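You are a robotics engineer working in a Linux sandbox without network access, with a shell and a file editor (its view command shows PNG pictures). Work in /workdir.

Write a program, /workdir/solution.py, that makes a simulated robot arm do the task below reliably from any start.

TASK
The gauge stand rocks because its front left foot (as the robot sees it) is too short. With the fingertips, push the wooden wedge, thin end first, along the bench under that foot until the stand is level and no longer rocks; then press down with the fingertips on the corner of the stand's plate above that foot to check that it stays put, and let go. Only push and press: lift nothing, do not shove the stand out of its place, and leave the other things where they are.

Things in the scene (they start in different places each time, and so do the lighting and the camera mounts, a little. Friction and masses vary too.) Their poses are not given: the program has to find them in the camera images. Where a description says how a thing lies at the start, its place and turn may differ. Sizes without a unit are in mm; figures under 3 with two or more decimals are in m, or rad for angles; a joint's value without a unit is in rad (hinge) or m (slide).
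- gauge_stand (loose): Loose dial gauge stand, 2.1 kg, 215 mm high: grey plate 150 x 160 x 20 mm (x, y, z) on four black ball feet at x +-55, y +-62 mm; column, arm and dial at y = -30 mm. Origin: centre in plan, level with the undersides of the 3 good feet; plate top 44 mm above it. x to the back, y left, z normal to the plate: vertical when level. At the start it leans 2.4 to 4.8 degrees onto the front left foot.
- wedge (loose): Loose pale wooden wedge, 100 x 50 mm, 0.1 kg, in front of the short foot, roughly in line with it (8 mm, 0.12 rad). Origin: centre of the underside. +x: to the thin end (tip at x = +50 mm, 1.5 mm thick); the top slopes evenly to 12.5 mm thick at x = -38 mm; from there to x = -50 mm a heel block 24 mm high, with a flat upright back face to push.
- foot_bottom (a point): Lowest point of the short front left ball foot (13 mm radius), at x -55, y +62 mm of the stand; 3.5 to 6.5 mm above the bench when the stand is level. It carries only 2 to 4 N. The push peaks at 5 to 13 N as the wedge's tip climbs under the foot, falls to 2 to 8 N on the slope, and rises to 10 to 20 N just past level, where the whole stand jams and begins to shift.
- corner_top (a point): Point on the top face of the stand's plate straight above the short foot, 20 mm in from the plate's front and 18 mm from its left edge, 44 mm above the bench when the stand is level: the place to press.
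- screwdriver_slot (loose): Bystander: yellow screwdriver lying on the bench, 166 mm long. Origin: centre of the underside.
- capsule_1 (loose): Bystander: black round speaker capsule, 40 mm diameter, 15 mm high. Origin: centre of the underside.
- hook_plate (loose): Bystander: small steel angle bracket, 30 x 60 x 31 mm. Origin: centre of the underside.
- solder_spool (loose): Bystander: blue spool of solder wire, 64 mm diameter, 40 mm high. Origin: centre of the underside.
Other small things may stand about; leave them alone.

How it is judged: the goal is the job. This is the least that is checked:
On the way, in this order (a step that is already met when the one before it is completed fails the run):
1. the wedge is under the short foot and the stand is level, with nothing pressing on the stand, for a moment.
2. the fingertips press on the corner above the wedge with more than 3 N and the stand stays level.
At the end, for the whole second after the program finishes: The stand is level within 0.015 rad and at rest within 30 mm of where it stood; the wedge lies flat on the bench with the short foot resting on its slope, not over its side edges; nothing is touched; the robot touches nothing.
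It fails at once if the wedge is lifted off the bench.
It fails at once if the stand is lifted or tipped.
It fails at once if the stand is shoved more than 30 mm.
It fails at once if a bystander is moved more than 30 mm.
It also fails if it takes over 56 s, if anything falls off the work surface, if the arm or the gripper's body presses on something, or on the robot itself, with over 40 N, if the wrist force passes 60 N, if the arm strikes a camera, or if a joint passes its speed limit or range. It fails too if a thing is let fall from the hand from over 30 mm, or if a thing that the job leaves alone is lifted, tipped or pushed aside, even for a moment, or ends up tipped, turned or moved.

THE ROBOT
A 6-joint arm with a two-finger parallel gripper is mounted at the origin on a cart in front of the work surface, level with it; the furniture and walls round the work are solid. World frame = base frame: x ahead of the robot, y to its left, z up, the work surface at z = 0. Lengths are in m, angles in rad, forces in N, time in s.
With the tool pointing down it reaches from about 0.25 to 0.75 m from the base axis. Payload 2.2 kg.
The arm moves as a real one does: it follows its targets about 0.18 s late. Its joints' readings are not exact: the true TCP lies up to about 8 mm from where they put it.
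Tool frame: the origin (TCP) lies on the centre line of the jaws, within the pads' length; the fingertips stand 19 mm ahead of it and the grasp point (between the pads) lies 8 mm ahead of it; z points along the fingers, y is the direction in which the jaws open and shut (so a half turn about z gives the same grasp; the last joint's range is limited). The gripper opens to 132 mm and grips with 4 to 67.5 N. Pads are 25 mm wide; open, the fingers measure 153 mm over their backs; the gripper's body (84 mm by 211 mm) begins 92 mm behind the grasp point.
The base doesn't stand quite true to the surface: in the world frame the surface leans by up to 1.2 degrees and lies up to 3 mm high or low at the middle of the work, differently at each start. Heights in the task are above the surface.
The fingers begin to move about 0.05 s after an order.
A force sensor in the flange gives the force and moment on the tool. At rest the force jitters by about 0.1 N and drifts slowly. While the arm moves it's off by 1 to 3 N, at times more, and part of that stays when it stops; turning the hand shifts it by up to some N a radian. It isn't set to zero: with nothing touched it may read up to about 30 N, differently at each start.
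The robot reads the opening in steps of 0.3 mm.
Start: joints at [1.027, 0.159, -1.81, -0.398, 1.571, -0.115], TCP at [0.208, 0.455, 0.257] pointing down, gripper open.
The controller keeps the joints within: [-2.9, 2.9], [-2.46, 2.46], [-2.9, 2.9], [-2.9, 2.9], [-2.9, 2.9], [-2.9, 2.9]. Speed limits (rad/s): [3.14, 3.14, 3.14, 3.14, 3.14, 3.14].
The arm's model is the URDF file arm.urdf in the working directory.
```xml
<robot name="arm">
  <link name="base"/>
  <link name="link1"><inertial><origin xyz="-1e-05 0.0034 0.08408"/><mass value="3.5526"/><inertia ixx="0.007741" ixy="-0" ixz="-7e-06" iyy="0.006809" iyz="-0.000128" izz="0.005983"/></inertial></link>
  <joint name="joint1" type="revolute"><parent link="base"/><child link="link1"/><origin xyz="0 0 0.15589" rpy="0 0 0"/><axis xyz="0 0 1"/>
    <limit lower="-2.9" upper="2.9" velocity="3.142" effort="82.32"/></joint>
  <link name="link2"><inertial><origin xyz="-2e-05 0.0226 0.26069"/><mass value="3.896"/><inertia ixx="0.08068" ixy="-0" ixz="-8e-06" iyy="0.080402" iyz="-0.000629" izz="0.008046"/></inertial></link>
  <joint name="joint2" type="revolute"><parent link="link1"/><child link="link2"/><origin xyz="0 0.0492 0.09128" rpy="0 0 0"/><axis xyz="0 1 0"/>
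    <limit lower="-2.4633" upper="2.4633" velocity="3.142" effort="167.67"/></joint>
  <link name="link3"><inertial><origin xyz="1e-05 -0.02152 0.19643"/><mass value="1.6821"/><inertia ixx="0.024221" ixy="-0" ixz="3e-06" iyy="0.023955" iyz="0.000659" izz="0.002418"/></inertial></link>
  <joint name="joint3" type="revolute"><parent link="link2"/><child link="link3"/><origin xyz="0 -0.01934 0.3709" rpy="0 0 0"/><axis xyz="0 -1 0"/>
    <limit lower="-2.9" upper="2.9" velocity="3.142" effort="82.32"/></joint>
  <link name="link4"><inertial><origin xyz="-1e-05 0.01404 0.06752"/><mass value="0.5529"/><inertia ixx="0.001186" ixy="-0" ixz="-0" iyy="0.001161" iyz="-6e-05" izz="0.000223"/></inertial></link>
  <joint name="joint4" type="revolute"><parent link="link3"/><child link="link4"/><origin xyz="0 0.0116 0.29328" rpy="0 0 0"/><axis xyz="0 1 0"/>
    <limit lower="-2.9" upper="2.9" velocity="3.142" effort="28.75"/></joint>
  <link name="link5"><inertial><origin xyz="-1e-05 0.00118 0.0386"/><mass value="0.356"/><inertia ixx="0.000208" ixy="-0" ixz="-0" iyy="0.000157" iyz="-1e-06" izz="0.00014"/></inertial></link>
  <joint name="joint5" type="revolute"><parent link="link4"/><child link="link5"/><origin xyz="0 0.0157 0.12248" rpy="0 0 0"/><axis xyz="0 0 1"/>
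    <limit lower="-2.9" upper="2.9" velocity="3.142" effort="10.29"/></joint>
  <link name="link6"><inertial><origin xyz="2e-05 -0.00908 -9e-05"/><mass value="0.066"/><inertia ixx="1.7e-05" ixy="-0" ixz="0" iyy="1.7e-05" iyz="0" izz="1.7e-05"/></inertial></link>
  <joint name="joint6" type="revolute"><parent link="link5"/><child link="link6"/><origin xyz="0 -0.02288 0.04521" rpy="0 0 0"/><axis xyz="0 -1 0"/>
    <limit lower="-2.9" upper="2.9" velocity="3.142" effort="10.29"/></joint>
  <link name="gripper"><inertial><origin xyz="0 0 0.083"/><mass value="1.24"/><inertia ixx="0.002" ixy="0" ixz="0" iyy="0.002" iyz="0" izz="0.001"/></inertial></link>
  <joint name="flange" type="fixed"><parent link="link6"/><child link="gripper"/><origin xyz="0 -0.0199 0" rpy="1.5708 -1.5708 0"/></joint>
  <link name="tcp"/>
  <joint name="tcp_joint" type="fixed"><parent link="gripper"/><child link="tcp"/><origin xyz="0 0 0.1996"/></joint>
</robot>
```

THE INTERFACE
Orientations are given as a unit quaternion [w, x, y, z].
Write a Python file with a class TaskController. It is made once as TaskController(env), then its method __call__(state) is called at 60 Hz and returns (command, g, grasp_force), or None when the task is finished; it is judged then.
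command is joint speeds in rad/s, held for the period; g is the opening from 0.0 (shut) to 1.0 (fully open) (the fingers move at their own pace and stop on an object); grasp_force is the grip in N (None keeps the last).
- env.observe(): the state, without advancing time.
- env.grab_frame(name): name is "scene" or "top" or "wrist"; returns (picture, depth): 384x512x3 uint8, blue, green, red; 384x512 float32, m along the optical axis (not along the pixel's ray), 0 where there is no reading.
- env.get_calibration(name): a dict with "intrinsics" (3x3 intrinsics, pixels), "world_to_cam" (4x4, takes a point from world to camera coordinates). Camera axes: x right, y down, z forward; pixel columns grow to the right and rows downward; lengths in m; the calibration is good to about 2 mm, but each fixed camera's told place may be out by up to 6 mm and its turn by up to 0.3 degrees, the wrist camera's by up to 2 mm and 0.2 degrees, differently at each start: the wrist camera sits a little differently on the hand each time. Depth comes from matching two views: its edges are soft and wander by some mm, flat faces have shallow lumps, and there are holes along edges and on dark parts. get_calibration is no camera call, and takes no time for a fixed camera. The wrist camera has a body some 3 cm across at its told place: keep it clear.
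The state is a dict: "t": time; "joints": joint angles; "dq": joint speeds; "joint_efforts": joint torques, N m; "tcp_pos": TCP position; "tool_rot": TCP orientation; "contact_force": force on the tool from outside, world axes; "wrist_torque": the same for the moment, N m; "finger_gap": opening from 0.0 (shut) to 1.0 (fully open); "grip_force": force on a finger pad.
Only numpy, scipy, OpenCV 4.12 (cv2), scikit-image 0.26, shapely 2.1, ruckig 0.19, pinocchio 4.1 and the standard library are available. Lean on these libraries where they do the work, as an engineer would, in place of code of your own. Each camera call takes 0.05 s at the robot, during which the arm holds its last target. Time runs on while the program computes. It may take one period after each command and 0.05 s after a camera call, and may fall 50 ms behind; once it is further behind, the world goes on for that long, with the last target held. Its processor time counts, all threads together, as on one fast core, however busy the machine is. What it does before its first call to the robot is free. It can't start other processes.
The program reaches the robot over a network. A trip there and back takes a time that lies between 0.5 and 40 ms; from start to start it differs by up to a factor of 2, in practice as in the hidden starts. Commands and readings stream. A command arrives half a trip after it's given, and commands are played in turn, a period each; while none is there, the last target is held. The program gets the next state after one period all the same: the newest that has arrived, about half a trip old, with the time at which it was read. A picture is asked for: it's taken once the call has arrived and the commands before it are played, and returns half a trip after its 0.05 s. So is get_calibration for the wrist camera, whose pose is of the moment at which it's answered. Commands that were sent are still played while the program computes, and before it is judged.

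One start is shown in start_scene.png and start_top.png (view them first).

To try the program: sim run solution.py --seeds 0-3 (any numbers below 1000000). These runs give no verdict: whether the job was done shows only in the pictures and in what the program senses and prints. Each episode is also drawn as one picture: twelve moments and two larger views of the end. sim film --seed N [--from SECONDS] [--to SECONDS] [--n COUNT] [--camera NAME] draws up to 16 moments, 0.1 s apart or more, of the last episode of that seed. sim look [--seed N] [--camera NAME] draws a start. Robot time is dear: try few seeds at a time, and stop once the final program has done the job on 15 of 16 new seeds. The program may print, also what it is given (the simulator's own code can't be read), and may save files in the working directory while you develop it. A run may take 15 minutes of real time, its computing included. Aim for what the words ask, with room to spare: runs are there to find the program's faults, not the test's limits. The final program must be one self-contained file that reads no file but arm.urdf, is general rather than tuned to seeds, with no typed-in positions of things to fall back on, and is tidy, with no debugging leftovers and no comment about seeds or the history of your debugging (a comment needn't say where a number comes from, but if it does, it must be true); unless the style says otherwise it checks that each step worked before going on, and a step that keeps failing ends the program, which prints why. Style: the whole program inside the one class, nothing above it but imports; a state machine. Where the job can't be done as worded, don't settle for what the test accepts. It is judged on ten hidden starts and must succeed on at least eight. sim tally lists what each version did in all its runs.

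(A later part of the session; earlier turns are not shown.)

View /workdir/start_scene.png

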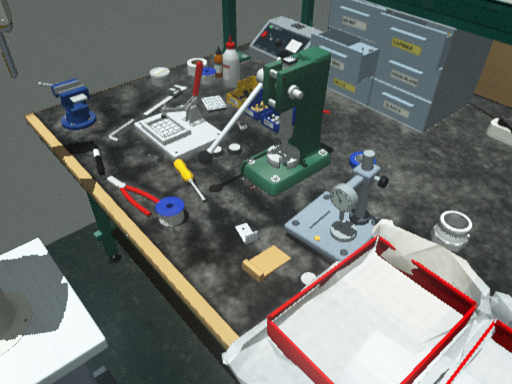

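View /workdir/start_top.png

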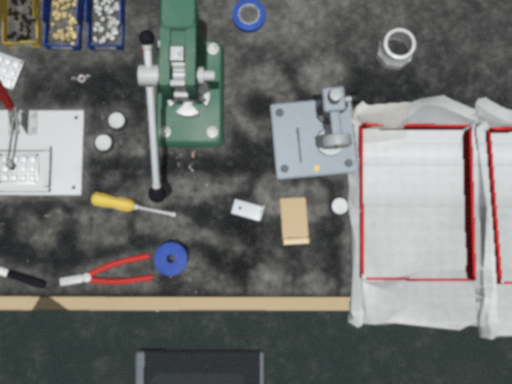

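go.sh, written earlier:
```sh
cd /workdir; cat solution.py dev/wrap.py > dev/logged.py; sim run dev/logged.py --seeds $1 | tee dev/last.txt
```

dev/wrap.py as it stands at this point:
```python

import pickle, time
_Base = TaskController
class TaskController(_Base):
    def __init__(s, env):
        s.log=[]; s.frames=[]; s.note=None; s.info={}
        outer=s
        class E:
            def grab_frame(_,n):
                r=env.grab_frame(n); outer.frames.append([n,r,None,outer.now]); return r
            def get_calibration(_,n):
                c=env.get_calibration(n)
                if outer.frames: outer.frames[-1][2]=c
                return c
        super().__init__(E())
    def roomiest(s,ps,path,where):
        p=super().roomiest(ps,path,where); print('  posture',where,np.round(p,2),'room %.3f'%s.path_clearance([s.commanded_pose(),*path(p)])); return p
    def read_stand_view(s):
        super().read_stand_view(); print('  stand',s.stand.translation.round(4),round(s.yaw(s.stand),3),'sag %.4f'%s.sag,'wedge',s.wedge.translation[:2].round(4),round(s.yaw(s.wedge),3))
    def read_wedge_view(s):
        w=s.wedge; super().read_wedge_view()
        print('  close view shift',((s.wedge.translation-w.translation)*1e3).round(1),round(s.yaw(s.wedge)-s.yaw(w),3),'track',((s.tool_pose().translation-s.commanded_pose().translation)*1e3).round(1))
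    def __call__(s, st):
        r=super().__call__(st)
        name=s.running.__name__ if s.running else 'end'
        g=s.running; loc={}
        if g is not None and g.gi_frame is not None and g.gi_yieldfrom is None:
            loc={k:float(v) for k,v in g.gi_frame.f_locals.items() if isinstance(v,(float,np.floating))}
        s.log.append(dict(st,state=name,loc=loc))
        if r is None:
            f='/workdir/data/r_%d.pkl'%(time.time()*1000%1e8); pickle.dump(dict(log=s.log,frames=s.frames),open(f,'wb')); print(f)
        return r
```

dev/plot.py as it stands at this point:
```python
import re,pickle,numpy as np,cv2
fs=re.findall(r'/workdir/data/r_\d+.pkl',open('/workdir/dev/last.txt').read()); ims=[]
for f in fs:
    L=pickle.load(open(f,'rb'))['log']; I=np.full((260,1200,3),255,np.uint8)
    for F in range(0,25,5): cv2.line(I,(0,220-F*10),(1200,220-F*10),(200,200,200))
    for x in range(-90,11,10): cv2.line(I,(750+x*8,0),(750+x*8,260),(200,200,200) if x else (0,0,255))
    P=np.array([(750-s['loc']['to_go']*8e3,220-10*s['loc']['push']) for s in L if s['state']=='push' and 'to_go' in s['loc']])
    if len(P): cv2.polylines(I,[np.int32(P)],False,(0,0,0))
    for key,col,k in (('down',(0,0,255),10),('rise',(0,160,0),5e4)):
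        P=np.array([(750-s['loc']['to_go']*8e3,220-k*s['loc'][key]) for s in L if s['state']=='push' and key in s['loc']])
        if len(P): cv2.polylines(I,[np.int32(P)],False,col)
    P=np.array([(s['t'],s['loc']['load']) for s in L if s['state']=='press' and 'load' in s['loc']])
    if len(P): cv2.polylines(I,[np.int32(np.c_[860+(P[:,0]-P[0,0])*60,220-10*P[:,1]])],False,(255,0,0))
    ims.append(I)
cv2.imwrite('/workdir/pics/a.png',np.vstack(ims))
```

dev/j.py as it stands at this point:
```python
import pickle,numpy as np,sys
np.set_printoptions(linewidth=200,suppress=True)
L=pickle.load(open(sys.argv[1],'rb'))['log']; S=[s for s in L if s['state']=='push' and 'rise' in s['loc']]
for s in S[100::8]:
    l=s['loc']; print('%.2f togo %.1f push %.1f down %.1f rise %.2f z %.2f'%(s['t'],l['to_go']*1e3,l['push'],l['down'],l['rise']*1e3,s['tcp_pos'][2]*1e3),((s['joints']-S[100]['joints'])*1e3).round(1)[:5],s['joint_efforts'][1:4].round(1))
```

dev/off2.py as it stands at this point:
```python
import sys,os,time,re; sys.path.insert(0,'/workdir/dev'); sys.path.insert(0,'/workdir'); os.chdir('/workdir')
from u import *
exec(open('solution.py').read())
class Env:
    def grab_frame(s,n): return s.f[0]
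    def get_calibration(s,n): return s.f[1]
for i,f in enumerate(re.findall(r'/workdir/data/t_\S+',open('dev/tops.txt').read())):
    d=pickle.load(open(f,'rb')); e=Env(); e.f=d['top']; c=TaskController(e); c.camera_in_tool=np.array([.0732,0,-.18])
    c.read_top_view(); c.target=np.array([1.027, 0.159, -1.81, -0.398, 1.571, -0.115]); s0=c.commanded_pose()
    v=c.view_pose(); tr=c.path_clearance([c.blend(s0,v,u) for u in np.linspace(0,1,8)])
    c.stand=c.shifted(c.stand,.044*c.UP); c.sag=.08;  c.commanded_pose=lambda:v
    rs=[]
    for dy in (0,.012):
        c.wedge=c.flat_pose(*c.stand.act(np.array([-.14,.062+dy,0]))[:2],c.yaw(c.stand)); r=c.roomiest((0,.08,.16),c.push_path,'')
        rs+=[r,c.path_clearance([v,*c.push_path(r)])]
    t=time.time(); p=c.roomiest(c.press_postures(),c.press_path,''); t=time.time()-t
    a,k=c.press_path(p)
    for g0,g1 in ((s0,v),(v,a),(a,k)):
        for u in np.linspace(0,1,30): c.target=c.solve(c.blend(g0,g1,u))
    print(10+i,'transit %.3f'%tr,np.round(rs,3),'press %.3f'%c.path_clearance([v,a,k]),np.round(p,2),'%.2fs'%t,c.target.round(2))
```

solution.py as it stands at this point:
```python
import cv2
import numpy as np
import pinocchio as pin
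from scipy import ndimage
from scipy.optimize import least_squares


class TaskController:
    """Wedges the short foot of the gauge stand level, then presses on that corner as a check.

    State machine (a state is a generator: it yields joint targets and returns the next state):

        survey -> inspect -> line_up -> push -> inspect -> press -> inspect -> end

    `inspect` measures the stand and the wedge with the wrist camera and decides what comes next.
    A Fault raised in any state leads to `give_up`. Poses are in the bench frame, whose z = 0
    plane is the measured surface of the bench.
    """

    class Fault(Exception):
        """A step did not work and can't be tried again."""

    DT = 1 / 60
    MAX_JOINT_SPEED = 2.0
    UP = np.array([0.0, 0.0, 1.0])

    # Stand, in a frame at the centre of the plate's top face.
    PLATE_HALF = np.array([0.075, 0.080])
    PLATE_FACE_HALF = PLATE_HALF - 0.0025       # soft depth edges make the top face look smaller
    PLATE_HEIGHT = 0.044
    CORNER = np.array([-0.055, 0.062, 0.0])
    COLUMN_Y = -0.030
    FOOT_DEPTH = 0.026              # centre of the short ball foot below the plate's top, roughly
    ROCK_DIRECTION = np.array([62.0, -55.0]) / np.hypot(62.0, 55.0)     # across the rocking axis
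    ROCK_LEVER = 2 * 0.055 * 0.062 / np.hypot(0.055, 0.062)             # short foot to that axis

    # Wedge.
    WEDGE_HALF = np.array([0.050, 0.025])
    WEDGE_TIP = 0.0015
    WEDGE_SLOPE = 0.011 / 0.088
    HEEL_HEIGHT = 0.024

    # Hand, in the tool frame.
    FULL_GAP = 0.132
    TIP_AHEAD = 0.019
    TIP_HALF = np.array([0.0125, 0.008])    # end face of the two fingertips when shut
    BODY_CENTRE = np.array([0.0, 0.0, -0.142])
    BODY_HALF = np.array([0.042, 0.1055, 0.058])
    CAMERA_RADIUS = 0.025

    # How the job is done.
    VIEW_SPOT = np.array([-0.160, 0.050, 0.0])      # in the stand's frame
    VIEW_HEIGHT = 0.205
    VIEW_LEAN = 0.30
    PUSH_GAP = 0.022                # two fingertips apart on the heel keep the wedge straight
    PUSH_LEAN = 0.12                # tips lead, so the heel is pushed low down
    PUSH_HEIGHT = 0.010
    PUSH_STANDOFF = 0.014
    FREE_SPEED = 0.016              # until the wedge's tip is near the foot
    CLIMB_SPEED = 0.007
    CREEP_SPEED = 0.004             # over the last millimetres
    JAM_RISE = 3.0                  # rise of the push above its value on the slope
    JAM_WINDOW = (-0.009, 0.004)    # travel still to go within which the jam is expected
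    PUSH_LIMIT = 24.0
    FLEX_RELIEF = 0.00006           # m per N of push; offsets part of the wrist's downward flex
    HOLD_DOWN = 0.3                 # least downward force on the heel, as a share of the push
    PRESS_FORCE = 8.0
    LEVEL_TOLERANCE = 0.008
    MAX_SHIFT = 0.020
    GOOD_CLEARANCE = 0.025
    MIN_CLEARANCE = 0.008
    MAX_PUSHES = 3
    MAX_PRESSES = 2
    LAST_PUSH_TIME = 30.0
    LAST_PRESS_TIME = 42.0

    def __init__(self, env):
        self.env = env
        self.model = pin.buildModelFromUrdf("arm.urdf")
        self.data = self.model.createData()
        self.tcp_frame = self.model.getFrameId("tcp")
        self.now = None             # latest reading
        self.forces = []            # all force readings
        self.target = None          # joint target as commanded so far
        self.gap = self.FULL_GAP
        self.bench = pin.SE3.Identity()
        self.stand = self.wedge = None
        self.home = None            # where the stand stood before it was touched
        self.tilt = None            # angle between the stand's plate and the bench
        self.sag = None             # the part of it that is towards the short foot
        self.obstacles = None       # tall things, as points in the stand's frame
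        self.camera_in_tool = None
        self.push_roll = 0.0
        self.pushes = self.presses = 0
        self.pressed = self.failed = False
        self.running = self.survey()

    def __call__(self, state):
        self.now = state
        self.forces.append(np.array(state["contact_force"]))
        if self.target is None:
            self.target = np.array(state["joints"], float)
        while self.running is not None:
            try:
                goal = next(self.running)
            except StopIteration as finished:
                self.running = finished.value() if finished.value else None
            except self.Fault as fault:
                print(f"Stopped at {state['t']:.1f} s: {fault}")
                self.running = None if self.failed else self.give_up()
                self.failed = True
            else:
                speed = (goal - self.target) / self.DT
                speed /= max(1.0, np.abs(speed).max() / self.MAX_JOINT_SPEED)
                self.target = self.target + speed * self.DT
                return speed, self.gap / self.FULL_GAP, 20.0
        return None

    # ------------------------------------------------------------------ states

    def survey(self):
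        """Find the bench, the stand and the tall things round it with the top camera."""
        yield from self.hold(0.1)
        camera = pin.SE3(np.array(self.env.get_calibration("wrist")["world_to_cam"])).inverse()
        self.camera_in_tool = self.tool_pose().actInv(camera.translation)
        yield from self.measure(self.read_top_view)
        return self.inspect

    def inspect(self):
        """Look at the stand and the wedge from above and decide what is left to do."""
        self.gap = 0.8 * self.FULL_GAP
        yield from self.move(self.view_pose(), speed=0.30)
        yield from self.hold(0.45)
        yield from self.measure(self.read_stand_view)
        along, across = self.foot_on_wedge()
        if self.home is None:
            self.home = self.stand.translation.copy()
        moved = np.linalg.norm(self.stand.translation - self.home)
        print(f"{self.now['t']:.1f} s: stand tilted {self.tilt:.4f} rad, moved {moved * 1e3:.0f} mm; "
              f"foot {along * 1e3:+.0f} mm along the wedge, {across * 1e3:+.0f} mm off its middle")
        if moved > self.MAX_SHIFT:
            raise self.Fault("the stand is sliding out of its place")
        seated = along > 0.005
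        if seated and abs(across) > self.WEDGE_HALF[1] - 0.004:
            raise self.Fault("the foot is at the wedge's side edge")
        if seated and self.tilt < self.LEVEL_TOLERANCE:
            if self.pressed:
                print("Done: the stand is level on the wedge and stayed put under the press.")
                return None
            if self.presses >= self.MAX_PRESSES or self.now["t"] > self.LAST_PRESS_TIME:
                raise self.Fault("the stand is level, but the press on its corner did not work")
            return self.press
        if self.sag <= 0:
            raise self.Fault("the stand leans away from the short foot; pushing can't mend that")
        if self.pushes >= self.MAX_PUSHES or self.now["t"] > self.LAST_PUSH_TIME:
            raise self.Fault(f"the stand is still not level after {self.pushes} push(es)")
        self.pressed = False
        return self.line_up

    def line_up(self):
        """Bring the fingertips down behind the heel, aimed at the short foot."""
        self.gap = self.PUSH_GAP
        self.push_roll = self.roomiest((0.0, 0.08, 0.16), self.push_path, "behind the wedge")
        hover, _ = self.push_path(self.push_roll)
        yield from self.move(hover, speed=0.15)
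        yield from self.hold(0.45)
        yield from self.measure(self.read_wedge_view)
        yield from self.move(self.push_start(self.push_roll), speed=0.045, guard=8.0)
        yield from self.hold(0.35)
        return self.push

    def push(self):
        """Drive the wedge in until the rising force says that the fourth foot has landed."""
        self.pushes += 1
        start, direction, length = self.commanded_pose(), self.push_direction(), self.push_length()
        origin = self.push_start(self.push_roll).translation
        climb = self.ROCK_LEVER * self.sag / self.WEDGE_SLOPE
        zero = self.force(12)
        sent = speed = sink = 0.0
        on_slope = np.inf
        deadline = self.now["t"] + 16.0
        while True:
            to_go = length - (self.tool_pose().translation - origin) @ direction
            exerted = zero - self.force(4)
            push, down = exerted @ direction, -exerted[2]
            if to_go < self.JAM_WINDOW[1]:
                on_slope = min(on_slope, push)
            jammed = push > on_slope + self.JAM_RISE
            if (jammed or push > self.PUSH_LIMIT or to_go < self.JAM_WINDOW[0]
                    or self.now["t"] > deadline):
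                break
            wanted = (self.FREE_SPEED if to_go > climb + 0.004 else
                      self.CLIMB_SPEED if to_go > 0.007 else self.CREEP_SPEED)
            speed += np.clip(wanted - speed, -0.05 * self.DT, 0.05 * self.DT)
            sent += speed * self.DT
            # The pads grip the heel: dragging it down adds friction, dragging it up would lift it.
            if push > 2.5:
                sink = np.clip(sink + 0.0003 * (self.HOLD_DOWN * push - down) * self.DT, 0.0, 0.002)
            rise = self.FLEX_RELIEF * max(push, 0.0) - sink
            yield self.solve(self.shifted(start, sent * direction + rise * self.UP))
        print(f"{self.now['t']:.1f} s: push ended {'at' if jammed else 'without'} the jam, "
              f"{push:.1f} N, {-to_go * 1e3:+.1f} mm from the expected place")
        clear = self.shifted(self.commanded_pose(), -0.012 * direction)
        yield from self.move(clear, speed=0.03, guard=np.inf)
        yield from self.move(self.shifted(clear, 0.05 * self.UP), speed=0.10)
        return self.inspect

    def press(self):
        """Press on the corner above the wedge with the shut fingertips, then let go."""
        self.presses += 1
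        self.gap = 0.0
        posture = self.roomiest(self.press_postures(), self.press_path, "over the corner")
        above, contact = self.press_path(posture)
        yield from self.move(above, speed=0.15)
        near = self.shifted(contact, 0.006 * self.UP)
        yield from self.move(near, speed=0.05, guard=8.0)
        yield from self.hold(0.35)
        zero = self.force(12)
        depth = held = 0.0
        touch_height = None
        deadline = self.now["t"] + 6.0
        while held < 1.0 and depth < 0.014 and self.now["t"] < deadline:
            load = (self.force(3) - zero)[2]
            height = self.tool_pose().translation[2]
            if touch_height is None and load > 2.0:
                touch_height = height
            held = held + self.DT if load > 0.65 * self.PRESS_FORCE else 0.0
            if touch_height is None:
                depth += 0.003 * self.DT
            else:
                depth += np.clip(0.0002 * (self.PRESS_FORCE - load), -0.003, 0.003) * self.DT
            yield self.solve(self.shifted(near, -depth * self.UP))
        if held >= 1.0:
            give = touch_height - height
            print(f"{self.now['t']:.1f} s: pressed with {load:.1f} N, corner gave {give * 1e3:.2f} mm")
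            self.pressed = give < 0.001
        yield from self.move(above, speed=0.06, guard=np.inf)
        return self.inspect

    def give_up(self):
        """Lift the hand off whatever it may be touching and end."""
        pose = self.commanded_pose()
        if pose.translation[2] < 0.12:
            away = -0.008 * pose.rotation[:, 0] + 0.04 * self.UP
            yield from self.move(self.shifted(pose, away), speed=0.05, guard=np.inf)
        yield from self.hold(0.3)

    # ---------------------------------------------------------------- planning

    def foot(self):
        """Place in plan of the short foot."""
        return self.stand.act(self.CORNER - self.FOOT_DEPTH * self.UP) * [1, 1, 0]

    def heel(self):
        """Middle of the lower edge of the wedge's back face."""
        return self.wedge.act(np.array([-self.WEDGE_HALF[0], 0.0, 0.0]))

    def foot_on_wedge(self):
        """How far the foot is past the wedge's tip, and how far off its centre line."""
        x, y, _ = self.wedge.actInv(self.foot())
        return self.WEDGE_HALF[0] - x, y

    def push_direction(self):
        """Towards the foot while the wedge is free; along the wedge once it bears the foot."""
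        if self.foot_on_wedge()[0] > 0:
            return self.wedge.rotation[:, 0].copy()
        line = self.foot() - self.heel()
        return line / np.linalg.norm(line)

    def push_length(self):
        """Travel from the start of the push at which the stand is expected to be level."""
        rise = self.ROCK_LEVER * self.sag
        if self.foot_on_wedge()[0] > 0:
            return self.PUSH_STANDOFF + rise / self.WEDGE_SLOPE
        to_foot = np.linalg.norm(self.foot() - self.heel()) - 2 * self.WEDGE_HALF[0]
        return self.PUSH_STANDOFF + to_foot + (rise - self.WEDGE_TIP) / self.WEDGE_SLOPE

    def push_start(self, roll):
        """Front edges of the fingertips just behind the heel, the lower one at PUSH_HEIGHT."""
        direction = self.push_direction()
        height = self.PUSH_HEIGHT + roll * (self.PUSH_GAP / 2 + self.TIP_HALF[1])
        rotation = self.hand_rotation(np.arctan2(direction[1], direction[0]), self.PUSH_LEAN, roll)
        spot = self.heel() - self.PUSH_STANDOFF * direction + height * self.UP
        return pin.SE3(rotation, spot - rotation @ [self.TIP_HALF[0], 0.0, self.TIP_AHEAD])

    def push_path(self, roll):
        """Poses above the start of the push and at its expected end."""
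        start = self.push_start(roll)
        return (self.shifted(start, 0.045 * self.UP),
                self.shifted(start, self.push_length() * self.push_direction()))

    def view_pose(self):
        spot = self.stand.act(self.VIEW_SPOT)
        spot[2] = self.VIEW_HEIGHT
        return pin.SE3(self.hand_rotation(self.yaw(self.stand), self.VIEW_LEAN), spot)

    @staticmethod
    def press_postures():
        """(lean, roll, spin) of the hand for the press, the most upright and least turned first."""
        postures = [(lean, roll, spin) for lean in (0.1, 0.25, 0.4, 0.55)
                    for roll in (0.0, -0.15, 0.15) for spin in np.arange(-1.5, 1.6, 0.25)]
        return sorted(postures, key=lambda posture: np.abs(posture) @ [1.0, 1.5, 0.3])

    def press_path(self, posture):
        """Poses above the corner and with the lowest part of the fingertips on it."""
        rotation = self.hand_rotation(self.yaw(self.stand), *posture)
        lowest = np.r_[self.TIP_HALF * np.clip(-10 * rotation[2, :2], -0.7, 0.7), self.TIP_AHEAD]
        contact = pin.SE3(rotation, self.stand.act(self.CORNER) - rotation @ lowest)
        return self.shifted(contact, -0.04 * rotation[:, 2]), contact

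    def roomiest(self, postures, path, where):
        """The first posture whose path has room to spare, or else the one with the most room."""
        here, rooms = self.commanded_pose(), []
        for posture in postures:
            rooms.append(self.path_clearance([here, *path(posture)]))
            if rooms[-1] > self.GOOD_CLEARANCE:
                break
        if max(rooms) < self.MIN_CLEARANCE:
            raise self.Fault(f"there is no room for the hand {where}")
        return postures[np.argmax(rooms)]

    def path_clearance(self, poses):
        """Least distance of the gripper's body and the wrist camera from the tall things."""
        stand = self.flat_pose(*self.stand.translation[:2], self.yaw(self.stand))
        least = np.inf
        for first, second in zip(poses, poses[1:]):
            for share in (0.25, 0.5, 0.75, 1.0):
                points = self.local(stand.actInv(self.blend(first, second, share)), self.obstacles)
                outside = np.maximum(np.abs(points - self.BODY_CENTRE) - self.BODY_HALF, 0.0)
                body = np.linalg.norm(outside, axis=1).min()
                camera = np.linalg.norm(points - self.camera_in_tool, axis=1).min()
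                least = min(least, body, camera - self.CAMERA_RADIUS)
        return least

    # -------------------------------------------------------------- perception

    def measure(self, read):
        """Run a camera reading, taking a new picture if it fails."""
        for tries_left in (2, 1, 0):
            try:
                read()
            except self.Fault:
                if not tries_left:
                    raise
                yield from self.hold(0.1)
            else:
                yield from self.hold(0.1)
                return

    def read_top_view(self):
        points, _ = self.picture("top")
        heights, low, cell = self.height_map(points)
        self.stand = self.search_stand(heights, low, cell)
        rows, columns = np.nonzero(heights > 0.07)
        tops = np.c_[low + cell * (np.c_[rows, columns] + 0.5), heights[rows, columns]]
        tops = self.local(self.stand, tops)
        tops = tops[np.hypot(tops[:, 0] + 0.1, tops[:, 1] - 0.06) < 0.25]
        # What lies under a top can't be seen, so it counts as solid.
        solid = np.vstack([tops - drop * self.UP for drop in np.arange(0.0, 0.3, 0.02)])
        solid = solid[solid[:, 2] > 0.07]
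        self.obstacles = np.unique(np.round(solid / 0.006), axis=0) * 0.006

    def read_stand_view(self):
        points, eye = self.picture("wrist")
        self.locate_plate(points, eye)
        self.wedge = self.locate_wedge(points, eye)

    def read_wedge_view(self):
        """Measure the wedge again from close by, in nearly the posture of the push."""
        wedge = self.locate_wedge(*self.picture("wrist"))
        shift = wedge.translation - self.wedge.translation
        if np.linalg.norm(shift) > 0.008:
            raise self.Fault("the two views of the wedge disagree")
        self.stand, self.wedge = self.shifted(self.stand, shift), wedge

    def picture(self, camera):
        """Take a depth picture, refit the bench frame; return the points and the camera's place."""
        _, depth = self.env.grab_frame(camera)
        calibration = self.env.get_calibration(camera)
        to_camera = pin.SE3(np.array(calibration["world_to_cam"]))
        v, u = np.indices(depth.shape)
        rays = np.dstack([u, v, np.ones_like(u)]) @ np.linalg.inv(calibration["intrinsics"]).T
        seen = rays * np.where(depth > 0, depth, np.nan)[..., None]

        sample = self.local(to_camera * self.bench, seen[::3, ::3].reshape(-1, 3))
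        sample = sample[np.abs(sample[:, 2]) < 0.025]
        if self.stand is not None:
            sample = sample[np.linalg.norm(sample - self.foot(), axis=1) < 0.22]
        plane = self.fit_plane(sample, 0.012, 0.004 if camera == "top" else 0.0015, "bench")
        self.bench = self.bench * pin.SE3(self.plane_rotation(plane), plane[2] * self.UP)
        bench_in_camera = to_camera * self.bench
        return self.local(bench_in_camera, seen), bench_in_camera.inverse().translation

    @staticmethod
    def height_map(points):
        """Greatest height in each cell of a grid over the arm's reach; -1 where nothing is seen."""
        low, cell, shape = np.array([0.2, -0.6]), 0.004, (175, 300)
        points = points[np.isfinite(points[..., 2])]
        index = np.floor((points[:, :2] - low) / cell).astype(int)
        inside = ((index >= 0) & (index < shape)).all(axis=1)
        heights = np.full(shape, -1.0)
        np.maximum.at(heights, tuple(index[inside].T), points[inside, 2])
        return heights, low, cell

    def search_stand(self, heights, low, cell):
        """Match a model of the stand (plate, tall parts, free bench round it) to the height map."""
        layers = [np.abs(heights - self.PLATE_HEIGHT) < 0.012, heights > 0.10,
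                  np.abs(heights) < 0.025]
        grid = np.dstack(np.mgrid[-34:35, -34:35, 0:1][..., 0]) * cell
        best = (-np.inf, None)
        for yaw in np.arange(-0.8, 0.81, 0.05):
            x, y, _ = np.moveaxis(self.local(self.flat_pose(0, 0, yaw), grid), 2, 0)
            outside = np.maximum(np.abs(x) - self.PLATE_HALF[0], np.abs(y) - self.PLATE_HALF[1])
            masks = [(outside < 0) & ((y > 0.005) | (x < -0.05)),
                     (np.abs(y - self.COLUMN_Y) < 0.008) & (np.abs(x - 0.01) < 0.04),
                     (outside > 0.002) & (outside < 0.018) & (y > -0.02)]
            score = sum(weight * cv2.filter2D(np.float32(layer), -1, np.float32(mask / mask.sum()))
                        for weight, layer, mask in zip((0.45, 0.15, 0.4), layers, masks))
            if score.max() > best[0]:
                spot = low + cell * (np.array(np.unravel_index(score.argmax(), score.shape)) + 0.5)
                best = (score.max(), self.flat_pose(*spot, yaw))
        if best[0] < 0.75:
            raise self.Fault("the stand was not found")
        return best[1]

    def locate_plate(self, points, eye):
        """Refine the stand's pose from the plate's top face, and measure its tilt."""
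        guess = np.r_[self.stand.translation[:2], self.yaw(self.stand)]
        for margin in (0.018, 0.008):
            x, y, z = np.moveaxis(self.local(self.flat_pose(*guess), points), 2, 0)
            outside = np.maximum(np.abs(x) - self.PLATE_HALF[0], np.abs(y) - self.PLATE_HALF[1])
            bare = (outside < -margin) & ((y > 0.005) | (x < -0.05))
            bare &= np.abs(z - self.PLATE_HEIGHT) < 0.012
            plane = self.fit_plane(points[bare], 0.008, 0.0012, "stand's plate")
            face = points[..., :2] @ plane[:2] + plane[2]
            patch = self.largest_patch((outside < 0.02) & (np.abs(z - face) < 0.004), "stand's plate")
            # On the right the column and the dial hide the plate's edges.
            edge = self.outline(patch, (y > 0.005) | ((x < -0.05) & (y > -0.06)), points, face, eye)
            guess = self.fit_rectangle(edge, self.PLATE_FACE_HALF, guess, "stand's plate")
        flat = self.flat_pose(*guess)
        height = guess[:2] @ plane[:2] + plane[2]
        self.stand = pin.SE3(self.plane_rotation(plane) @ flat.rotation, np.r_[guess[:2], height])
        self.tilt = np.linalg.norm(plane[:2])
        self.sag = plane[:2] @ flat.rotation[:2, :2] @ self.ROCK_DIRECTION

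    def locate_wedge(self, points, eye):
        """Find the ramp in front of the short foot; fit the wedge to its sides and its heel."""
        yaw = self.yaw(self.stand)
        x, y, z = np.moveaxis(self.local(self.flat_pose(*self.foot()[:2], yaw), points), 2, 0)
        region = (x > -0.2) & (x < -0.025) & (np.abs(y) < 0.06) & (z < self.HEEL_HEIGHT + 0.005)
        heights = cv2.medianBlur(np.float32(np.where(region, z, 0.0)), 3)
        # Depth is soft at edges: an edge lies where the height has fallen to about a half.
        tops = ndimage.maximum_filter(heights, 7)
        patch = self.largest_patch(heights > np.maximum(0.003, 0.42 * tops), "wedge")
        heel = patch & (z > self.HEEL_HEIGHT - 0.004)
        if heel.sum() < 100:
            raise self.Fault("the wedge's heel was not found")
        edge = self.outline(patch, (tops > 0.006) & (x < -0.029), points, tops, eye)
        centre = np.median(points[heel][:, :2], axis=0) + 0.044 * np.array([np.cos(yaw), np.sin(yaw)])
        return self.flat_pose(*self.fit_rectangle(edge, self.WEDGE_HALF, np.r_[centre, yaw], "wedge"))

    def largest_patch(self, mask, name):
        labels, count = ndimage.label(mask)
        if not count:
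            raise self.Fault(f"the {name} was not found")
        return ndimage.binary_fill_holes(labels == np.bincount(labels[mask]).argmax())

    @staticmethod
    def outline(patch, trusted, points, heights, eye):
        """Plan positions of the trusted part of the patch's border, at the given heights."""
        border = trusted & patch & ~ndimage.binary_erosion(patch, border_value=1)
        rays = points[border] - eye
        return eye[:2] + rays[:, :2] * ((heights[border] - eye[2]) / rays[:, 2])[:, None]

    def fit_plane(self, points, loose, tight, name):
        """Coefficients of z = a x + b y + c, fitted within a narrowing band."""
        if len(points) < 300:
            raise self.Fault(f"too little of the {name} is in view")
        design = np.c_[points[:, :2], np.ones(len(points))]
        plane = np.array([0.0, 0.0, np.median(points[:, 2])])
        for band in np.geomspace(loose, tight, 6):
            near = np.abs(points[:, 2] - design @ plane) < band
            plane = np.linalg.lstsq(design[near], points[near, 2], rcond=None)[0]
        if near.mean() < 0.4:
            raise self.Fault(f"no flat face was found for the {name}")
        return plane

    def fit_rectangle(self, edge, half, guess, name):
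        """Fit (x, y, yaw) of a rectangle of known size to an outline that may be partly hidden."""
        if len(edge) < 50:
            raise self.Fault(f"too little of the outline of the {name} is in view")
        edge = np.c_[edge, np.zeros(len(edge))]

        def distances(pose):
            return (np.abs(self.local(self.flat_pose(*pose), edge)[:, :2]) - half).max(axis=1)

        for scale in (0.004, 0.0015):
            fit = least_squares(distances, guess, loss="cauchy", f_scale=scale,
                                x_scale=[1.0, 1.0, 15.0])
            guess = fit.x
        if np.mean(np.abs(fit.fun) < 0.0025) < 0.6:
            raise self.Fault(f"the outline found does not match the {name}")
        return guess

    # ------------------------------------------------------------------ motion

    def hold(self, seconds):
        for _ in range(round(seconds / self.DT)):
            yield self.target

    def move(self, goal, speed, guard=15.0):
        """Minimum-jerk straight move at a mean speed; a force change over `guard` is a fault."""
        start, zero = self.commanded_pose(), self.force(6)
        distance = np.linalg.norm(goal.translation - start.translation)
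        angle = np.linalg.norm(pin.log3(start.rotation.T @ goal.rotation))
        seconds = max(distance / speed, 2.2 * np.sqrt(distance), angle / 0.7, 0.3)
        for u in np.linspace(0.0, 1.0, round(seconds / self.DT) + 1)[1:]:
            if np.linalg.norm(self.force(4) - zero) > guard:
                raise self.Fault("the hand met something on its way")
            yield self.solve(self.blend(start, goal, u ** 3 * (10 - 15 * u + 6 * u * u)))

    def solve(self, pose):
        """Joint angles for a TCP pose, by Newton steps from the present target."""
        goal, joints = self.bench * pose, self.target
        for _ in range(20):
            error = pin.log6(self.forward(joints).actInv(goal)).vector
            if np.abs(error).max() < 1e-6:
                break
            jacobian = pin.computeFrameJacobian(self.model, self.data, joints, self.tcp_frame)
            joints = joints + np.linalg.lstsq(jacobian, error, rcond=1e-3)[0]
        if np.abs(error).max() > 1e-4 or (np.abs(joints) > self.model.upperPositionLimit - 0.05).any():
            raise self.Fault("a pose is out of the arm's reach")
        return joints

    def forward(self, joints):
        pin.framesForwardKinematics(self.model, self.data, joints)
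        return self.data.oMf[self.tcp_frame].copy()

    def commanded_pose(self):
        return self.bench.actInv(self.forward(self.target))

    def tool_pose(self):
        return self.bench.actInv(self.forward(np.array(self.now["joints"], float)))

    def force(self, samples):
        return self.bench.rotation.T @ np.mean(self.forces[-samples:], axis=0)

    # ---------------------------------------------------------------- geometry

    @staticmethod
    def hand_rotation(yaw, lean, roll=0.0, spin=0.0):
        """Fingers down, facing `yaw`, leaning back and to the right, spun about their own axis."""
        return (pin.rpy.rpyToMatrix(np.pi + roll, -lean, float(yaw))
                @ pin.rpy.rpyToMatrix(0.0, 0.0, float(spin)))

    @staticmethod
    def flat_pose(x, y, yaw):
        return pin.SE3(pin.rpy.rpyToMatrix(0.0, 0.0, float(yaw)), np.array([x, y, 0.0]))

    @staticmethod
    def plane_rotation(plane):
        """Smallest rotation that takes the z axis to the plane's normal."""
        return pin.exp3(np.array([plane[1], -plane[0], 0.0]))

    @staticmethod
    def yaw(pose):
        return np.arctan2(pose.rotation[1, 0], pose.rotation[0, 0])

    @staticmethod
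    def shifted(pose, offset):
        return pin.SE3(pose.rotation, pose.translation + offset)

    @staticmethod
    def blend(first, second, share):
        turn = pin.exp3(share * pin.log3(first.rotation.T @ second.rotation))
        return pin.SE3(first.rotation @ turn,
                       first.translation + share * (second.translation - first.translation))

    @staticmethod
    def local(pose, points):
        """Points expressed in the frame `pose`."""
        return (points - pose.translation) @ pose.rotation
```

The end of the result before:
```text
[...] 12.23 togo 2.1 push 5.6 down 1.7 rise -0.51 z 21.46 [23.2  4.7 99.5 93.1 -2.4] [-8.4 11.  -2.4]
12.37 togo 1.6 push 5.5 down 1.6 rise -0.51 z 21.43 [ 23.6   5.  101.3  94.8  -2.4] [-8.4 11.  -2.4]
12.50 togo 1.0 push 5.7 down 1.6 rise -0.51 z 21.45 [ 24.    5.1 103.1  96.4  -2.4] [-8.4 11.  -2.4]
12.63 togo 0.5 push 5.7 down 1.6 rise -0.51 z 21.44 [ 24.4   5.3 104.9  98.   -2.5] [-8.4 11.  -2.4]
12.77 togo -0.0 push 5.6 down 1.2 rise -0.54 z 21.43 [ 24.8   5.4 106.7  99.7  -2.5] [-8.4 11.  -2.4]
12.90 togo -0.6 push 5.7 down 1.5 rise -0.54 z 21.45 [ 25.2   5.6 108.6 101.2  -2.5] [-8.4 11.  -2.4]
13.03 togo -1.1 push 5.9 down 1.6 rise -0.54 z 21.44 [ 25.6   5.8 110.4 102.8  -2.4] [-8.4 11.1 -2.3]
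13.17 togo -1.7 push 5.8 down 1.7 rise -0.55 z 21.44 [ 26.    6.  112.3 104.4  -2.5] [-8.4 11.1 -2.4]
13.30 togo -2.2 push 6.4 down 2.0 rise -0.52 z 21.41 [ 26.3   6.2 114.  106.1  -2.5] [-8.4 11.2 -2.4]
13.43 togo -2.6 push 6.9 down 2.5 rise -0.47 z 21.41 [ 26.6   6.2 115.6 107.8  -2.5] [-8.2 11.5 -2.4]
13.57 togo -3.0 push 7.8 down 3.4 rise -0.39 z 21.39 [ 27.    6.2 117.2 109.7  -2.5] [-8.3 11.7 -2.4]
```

```bash
cd /workdir; python - <<'E'
s=open('solution.py').read()
def rep(a,b):
    global s
    assert s.count(a)==1,a
    s=s.replace(a,b)
def between(a,b,new):
    global s
    i=s.index(a); j=s.index(b,i); s=s[:i]+new+s[j:]
rep('''    BODY_CENTRE =''','''    TIP_EDGE = np.array([TIP_HALF[0], 0.0, TIP_AHEAD])      # the edge that pushes
    BODY_CENTRE =''')
between("    PUSH_LEAN =","    PUSH_STANDOFF",'''    PUSH_LEAN = 0.29                # at the end of the push; the tips lead the hand
    LEAN_RATE = 2.7                 # rad per m of push
    PUSH_HEIGHT = 0.013
''')
rep("self.move(self.push_start(self.push_roll), speed=0.045","self.move(self.push_pose(0.0, self.push_roll), speed=0.045")
between("        start, direction, length = self.commanded_pose()","        climb =",'''        direction, length = self.push_direction(), self.push_length()
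        end = self.push_pose(length, self.push_roll).act(self.TIP_EDGE)
''')
rep("to_go = length - (self.tool_pose().translation - origin) @ direction","to_go = (end - self.tool_pose().act(self.TIP_EDGE)) @ direction")
rep("self.shifted(start, sent * direction + rise * self.UP)","self.shifted(self.push_pose(sent, self.push_roll), rise * self.UP)")
between("    def push_start","    def view_pose",'''    def push_pose(self, travel, roll):
        """Hand after `travel` along the push, with the lower fingertip's edge at PUSH_HEIGHT.

        The hand leans back steadily as it goes. That keeps the shoulder turning one way: if it
        reverses, it sticks, and the fingertips wander up and down the heel.
        """
        direction = self.push_direction()
        lean = max(0.03, self.PUSH_LEAN - self.LEAN_RATE * (self.push_length() - travel))
        rotation = self.hand_rotation(np.arctan2(direction[1], direction[0]), lean, roll)
        height = self.PUSH_HEIGHT + roll * (self.PUSH_GAP / 2 + self.TIP_HALF[1])
        spot = self.heel() + (travel - self.PUSH_STANDOFF) * direction + height * self.UP
        return pin.SE3(rotation, spot - rotation @ self.TIP_EDGE)

    def push_path(self, roll):
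        """Poses above the start of the push and at its expected end."""
        return (self.shifted(self.push_pose(0.0, roll), 0.045 * self.UP),
                self.push_pose(self.push_length(), roll))

''')
open('solution.py','w').write(s)
s=open('dev/wrap.py').read()
rep("        s.log.append(","        loc['tipz']=s.tool_pose().act(s.TIP_EDGE)[2]-.013\n        s.log.append(")
open('dev/wrap.py','w').write(s)
s=open('dev/plot.py').read()
rep("('rise',(0,160,0),5e4))","('rise',(0,160,0),5e4),('tipz',(200,0,200),5e4))")
rep("and key in s['loc']","and 'rise' in s['loc']")
open('dev/plot.py','w').write(s)
E
bash dev/go.sh 101,11,104 | grep -v '^      s'; python dev/plot.py
```

View /workdir/pics/a.png

```text
seed 101: ran (26.38 s, 0.46 s of it while the program computed)
  peaks (forces smoothed over 0.04 s; joint_speed as a share of its limit): {'wrist_N': 17.91, 'joint_speed': 0.57}
  printed:
    3.4 s: stand tilted 0.0615 rad, moved 0 mm; foot -21 mm along the wedge, -4 mm off its middle
      posture behind the wedge 0.0 room 0.080
      close view shift [-0.   0.2  0. ] -0.01 track [ 1.1 -1.1  1.2]
    15.4 s: push ended at the jam, 10.8 N, +3.3 mm from the expected place
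    17.8 s: stand tilted 0.0016 rad, moved 2 mm; foot +29 mm along the wedge, +1 mm off its middle
      posture over the corner [0.4 0.  0.5] room 0.029
    22.9 s: pressed with 7.4 N, corner gave 0.58 mm
    25.1 s: stand tilted 0.0011 rad, moved 2 mm; foot +29 mm along the wedge, +0 mm off its middle
    Done: the stand is level on the wedge and stayed put under the press.
    /workdir/data/r_14699260.pkl
seed 11: ran (26.4 s, 0.42 s of it while the program computed)
  peaks (forces smoothed over 0.04 s; joint_speed as a share of its limit): {'wrist_N': 12.08, 'joint_speed': 0.5}
  printed:
    3.3 s: stand tilted 0.0457 rad, moved 0 mm; foot -22 mm along the wedge, -0 mm off its middle
      posture behind the wedge 0.0 room 0.044
      close view shift [0.1 0.2 0. ] -0.002 track [ 1.2 -0.5  1.2]
    14.1 s: push ended at the jam, 10.0 N, +4.4 mm from the expected place
    16.4 s: stand tilted 0.0014 rad, moved 2 mm; foot +20 mm along the wedge, -1 mm off its middle
      posture over the corner [0.1  0.   1.25] room 0.026
    22.0 s: pressed with 8.2 N, corner gave 0.19 mm
    25.1 s: stand tilted 0.0016 rad, moved 1 mm; foot +19 mm along the wedge, -1 mm off its middle
    Done: the stand is level on the wedge and stayed put under the press.
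    /workdir/data/r_14697986.pkl
seed 104: ran (27.61 s, 0.48 s of it while the program computed)
  peaks (forces smoothed over 0.04 s; joint_speed as a share of its limit): {'wrist_N': 18.52, 'joint_speed': 0.52}
  printed:
    3.3 s: stand tilted 0.0544 rad, moved 0 mm; foot -28 mm along the wedge, -5 mm off its middle
      posture behind the wedge 0.0 room 0.064
      close view shift [-0.   0.5  0. ] -0.008 track [ 1.  -0.8  1.2]
    15.1 s: push ended at the jam, 11.3 N, +3.3 mm from the expected place
    17.4 s: stand tilted 0.0022 rad, moved 2 mm; foot +25 mm along the wedge, +0 mm off its middle
      posture over the corner [0.25 0.   1.  ] room 0.028
    23.5 s: pressed with 7.7 N, corner gave 0.42 mm
    26.3 s: stand tilted 0.0021 rad, moved 2 mm; foot +25 mm along the wedge, +0 mm off its middle
    Done: the stand is level on the wedge and stayed put under the press.
    /workdir/data/r_14700420.pkl
seed 11 drawn, picture: /workdir/pics/film_62_11.png
seed 101 drawn, picture: /workdir/pics/film_62_101.png
seed 104 drawn, picture: /workdir/pics/film_62_104.png
3 run
```

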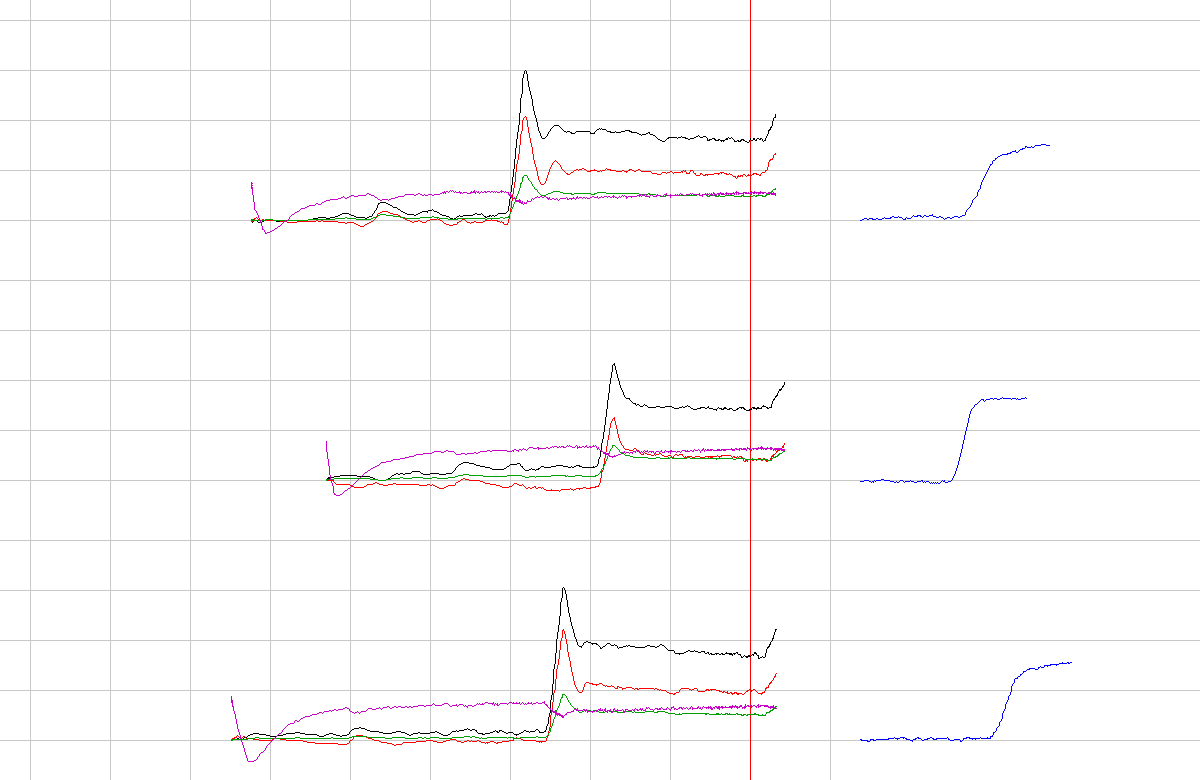

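```bash
cd /workdir; python - <<'E'
s=open('solution.py').read()
def rep(a,b):
    global s
    assert s.count(a)==1,a
    s=s.replace(a,b)
rep('''        print(f"{self.now['t']:.1f} s: stand tilted {self.tilt:.4f} rad, moved {moved * 1e3:.0f} mm; "
              f"foot {along * 1e3:+.0f} mm along the wedge, {across * 1e3:+.0f} mm off its middle")''',
'''        self.report(f"stand tilted {self.tilt:.4f} rad, plate moved {moved * 1e3:.0f} mm; foot "
                    f"{along * 1e3:+.0f} mm along the wedge, {across * 1e3:+.0f} mm off its middle")''')
rep('''        print(f"{self.now['t']:.1f} s: push ended {'at' if jammed else 'without'} the jam, "
              f"{push''','''        self.report(f"push ended {'at' if jammed else 'without'} the jam, "
                    f"{push''')
rep('''print(f"{self.now['t']:.1f} s: pressed with''','''self.report(f"pressed with''')
rep('''print("Done: the''','''self.report("done: the''')
rep('''print(f"Stopped at {state['t']:.1f} s: {fault}")''','''self.report(f"stopped: {fault}")''')
rep('''    # ------------------------------------------------------------------ states''','''    def report(self, text):
        print(f"{self.now['t']:.1f} s: {text}")

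    # ------------------------------------------------------------------ states''')
rep('''        centre = np.median(points[heel][:, :2], axis=0) + 0.044 * np.array([np.cos(yaw), np.sin(yaw)])
        return self.flat_pose(*self.fit_rectangle(edge, self.WEDGE_HALF, np.r_[centre, yaw], "wedge"))''',
'''        heel_to_centre = 0.044 * np.array([np.cos(yaw), np.sin(yaw)])
        guess = np.r_[np.median(points[heel][:, :2], axis=0) + heel_to_centre, yaw]
        return self.flat_pose(*self.fit_rectangle(edge, self.WEDGE_HALF, guess, "wedge"))''')
rep('''        if np.abs(error).max() > 1e-4 or (np.abs(joints) > self.model.upperPositionLimit - 0.05).any():''','''        at_limit = (np.abs(joints) > self.model.upperPositionLimit - 0.05).any()
        if at_limit or np.abs(error).max() > 1e-4:''')
rep('''            patch = self.largest_patch((outside < 0.02) & (np.abs(z - face) < 0.004), "stand's plate")''','''            on_face = (outside < 0.02) & (np.abs(z - face) < 0.004)
            patch = self.largest_patch(on_face, "stand's plate")''')
open('solution.py','w').write(s)
s=open('dev/off2.py').read()
rep("    t=time.time(); p=","""    q0=c.target; c.target=np.array([-.3,.6,-2.1,-1.3,1.57,-.3]); Q=np.array([c.solve(c.push_pose(u*c.push_length(),r)) for u in np.linspace(0,1,9)]); c.target=q0
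    print('   min dq2/mm %.2f'%(np.diff(Q[3:,1]).min()/(c.push_length()/8)),np.abs(Q).max(0).round(2),end=' ')
    t=time.time(); p=""")
open('dev/off2.py','w').write(s)
E
awk 'length>100{print FNR": "length}' solution.py; python dev/off2.py | cut -c1-135
cat solution.py dev/wrap.py - > dev/short.py <<'E'
    def push(s):
        s.JAM_WINDOW=(0.010,0.012) if s.pushes==0 else _Base.JAM_WINDOW
        return super().push()
E
sim run dev/short.py --seeds 4
```

```text
   min dq2/mm 2.07 [0.57 0.75 2.38 1.68 1.74 0.68] 10 transit 0.160 [0.    0.068 0.    0.075] press 0.028 [0.25 0.   1.  ] 0.07s [-0.44
   min dq2/mm 2.55 [0.37 0.81 2.56 1.96 1.67 0.08] 11 transit 0.161 [0.    0.031 0.08  0.032] press 0.030 [0.1 0.  1. ] 0.03s [-0.32  0
   min dq2/mm 2.17 [0.37 0.81 2.21 1.61 1.75 0.08] 12 transit 0.096 [0.08  0.035 0.16  0.034] press 0.027 [ 0.55  0.   -1.5 ] 0.46s [-0
   min dq2/mm 2.05 [0.49 0.77 2.26 1.6  1.71 0.55] 13 transit 0.161 [0.    0.074 0.    0.079] press 0.028 [0.25 0.   1.  ] 0.11s [-0.39
   min dq2/mm 2.23 [0.4  0.8  2.34 1.73 1.65 0.31] 14 transit 0.158 [0.    0.067 0.    0.056] press 0.027 [0.25 0.   1.  ] 0.11s [-0.35
   min dq2/mm 1.78 [0.67 0.75 2.39 1.68 1.8  0.93] 15 transit 0.159 [0.    0.074 0.    0.079] press 0.028 [0.4 0.  0.5] 0.05s [-0.54  0
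   min dq2/mm 2.27 [0.41 0.76 2.34 1.7  1.64 0.32] 16 transit 0.158 [0.    0.061 0.    0.051] press 0.026 [0.25 0.   1.  ] 0.12s [-0.36
   min dq2/mm 1.71 [0.55 0.77 2.19 1.51 1.78 0.81] 17 transit 0.157 [0.    0.068 0.    0.075] press 0.030 [0.4 0.  0.5] 0.12s [-0.45  0
   min dq2/mm 2.30 [0.53 0.79 2.51 1.88 1.72 0.54] 18 transit 0.156 [0.    0.062 0.    0.07 ] press 0.026 [0.25 0.   1.  ] 0.07s [-0.42
   min dq2/mm 2.29 [0.38 0.8  2.32 1.69 1.78 0.14] 19 transit 0.134 [0.08  0.03  0.16  0.031] press 0.032 [0.55 0.   0.25] 0.20s [-0.3 
   min dq2/mm 1.66 [0.71 0.7  2.38 1.63 1.8  1.02] 20 transit 0.157 [0.    0.068 0.    0.075] press 0.025 [0.25 0.   0.75] 0.03s [-0.51
   min dq2/mm 2.00 [0.53 0.74 2.32 1.61 1.73 0.69] 21 transit 0.160 [0.    0.074 0.    0.08 ] press 0.025 [ 0.1  -0.15  0.75] 0.08s [-0
   min dq2/mm 1.97 [0.58 0.77 2.27 1.61 1.72 0.64] 22 transit 0.160 [0.    0.074 0.    0.081] press 0.028 [0.1  0.   1.25] 0.03s [-0.43
   min dq2/mm 1.80 [0.58 0.76 2.26 1.58 1.76 0.79] 23 transit 0.161 [0.    0.068 0.    0.074] press 0.028 [0.4 0.  0.5] 0.08s [-0.48  0
   min dq2/mm 1.71 [0.68 0.74 2.34 1.61 1.81 0.94] 24 transit 0.155 [0.    0.074 0.    0.079] press 0.029 [0.4 0.  0.5] 0.05s [-0.55  0
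   min dq2/mm 2.29 [0.37 0.78 2.34 1.69 1.63 0.29] 25 transit 0.155 [0.    0.043 0.    0.035] press 0.031 [0.4  0.   0.75] 0.18s [-0.35
   min dq2/mm 2.27 [0.41 0.79 2.38 1.75 1.66 0.37] 26 transit 0.165 [0.    0.055 0.    0.047] press 0.026 [0.25 0.   1.  ] 0.12s [-0.35
   min dq2/mm 1.81 [0.59 0.76 2.28 1.6  1.78 0.8 ] 27 transit 0.157 [0.    0.068 0.    0.074] press 0.027 [0.25 0.   1.  ] 0.08s [-0.45
   min dq2/mm 2.00 [0.66 0.72 2.53 1.8  1.79 0.92] 28 transit 0.155 [0.    0.068 0.    0.073] press 0.028 [0.4  0.   0.75] 0.06s [-0.53
   min dq2/mm 2.27 [0.39 0.8  2.36 1.75 1.63 0.3 ] 29 transit 0.161 [0.    0.055 0.    0.047] press 0.030 [0.4 0.  0.5] 0.12s [-0.36  0
   min dq2/mm 1.91 [0.57 0.82 2.3  1.69 1.74 0.68] 30 transit 0.156 [0.    0.068 0.    0.075] press 0.030 [0.4 0.  0.5] 0.09s [-0.48  0
   min dq2/mm 1.92 [0.63 0.75 2.43 1.73 1.79 0.84] 31 transit 0.160 [0.    0.068 0.    0.074] press 0.028 [0.4 0.  0.5] 0.06s [-0.52  0
   min dq2/mm 2.32 [0.48 0.77 2.42 1.78 1.68 0.39] 32 transit 0.161 [0.    0.074 0.    0.079] press 0.026 [0.1  0.   1.25] 0.04s [-0.38
   min dq2/mm 2.32 [0.35 0.78 2.33 1.69 1.6  0.16] 33 transit 0.151 [0.    0.042 0.    0.032] press 0.029 [0.4 0.  0.5] 0.13s [-0.34  0
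   min dq2/mm 2.17 [0.61 0.75 2.48 1.79 1.75 0.72] 34 transit 0.161 [0.    0.074 0.    0.081] press 0.025 [0.25 0.   0.75] 0.04s [-0.46
   min dq2/mm 1.59 [0.6  0.77 2.17 1.47 1.8  0.91] 35 transit 0.159 [0.    0.068 0.    0.075] press 0.025 [0.1 0.  1. ] 0.03s [-0.4   0
   min dq2/mm 1.71 [0.61 0.75 2.24 1.53 1.77 0.87] 36 transit 0.156 [0.    0.068 0.    0.076] press 0.029 [0.4 0.  0.5] 0.08s [-0.5   0
   min dq2/mm 2.34 [0.44 0.78 2.42 1.78 1.65 0.35] 37 transit 0.156 [0.    0.068 0.    0.067] press 0.025 [0.4 0.  0.5] 0.09s [-0.4   0
   min dq2/mm 1.82 [0.59 0.77 2.31 1.65 1.76 0.8 ] 38 transit 0.160 [0.    0.068 0.    0.075] press 0.027 [0.25 0.   1.  ] 0.07s [-0.44
   min dq2/mm 2.41 [0.4  0.79 2.48 1.86 1.67 0.31] 39 transit 0.156 [0.    0.042 0.    0.034] press 0.025 [0.25 0.   0.75] 0.07s [-0.34
seed 4: ran (34.48 s, 0.42 s of it while the program computed)
  peaks (forces smoothed over 0.04 s; joint_speed as a share of its limit): {'wrist_N': 17.9, 'joint_speed': 0.57}
  printed:
      stand [ 0.5605 -0.2288  0.0408] 0.048 sag 0.0735 wedge [ 0.4299 -0.1714] -0.082
    3.4 s: stand tilted 0.0735 rad, plate moved 0 mm; foot -24 mm along the wedge, +7 mm off its middle
      posture behind the wedge 0.0 room 0.081
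      close view shift [-0.8  0.9  0. ] 0.01 track [ 0.9 -0.9  1.2]
    13.9 s: push ended without the jam, 8.4 N, -9.9 mm from the expected place
      stand [ 0.5624 -0.2304  0.0409] 0.048 sag 0.0176 wedge [ 0.4808 -0.1689] -0.046
    16.2 s: stand tilted 0.0176 rad, plate moved 3 mm; foot +26 mm along the wedge, -1 mm off its middle
      posture behind the wedge 0.0 room 0.083
      close view shift [0.2 1.  0. ] 0.028 track [ 1.1 -1.4  1.9]
    22.8 s: push ended at the jam, 10.8 N, +0.6 mm from the expected place
      stand [ 0.563  -0.2306  0.041 ] 0.051 sag 0.0011 wedge [ 0.4926 -0.1685] -0.034
    25.1 s: stand tilted 0.0012 rad, plate moved 3 mm; foot +38 mm along the wedge, -3 mm off its middle
      posture over the corner [ 0.1  -0.15  0.75] room 0.026
    30.7 s: pressed with 7.9 N, corner gave 0.31 mm
      stand [ 0.5627 -0.2307  0.041 ] 0.046 sag 0.0010 wedge [ 0.492  -0.1685] -0.033
    33.2 s: stand tilted 0.0011 rad, plate moved 3 mm; foot +37 mm along the wedge, -2 mm off its middle
    33.2 s: done: the stand is level on the wedge and stayed put under the press.
    /workdir/data/r_14770229.pkl
seed 4 drawn, picture: /workdir/pics/film_63_4.png
1 run
```

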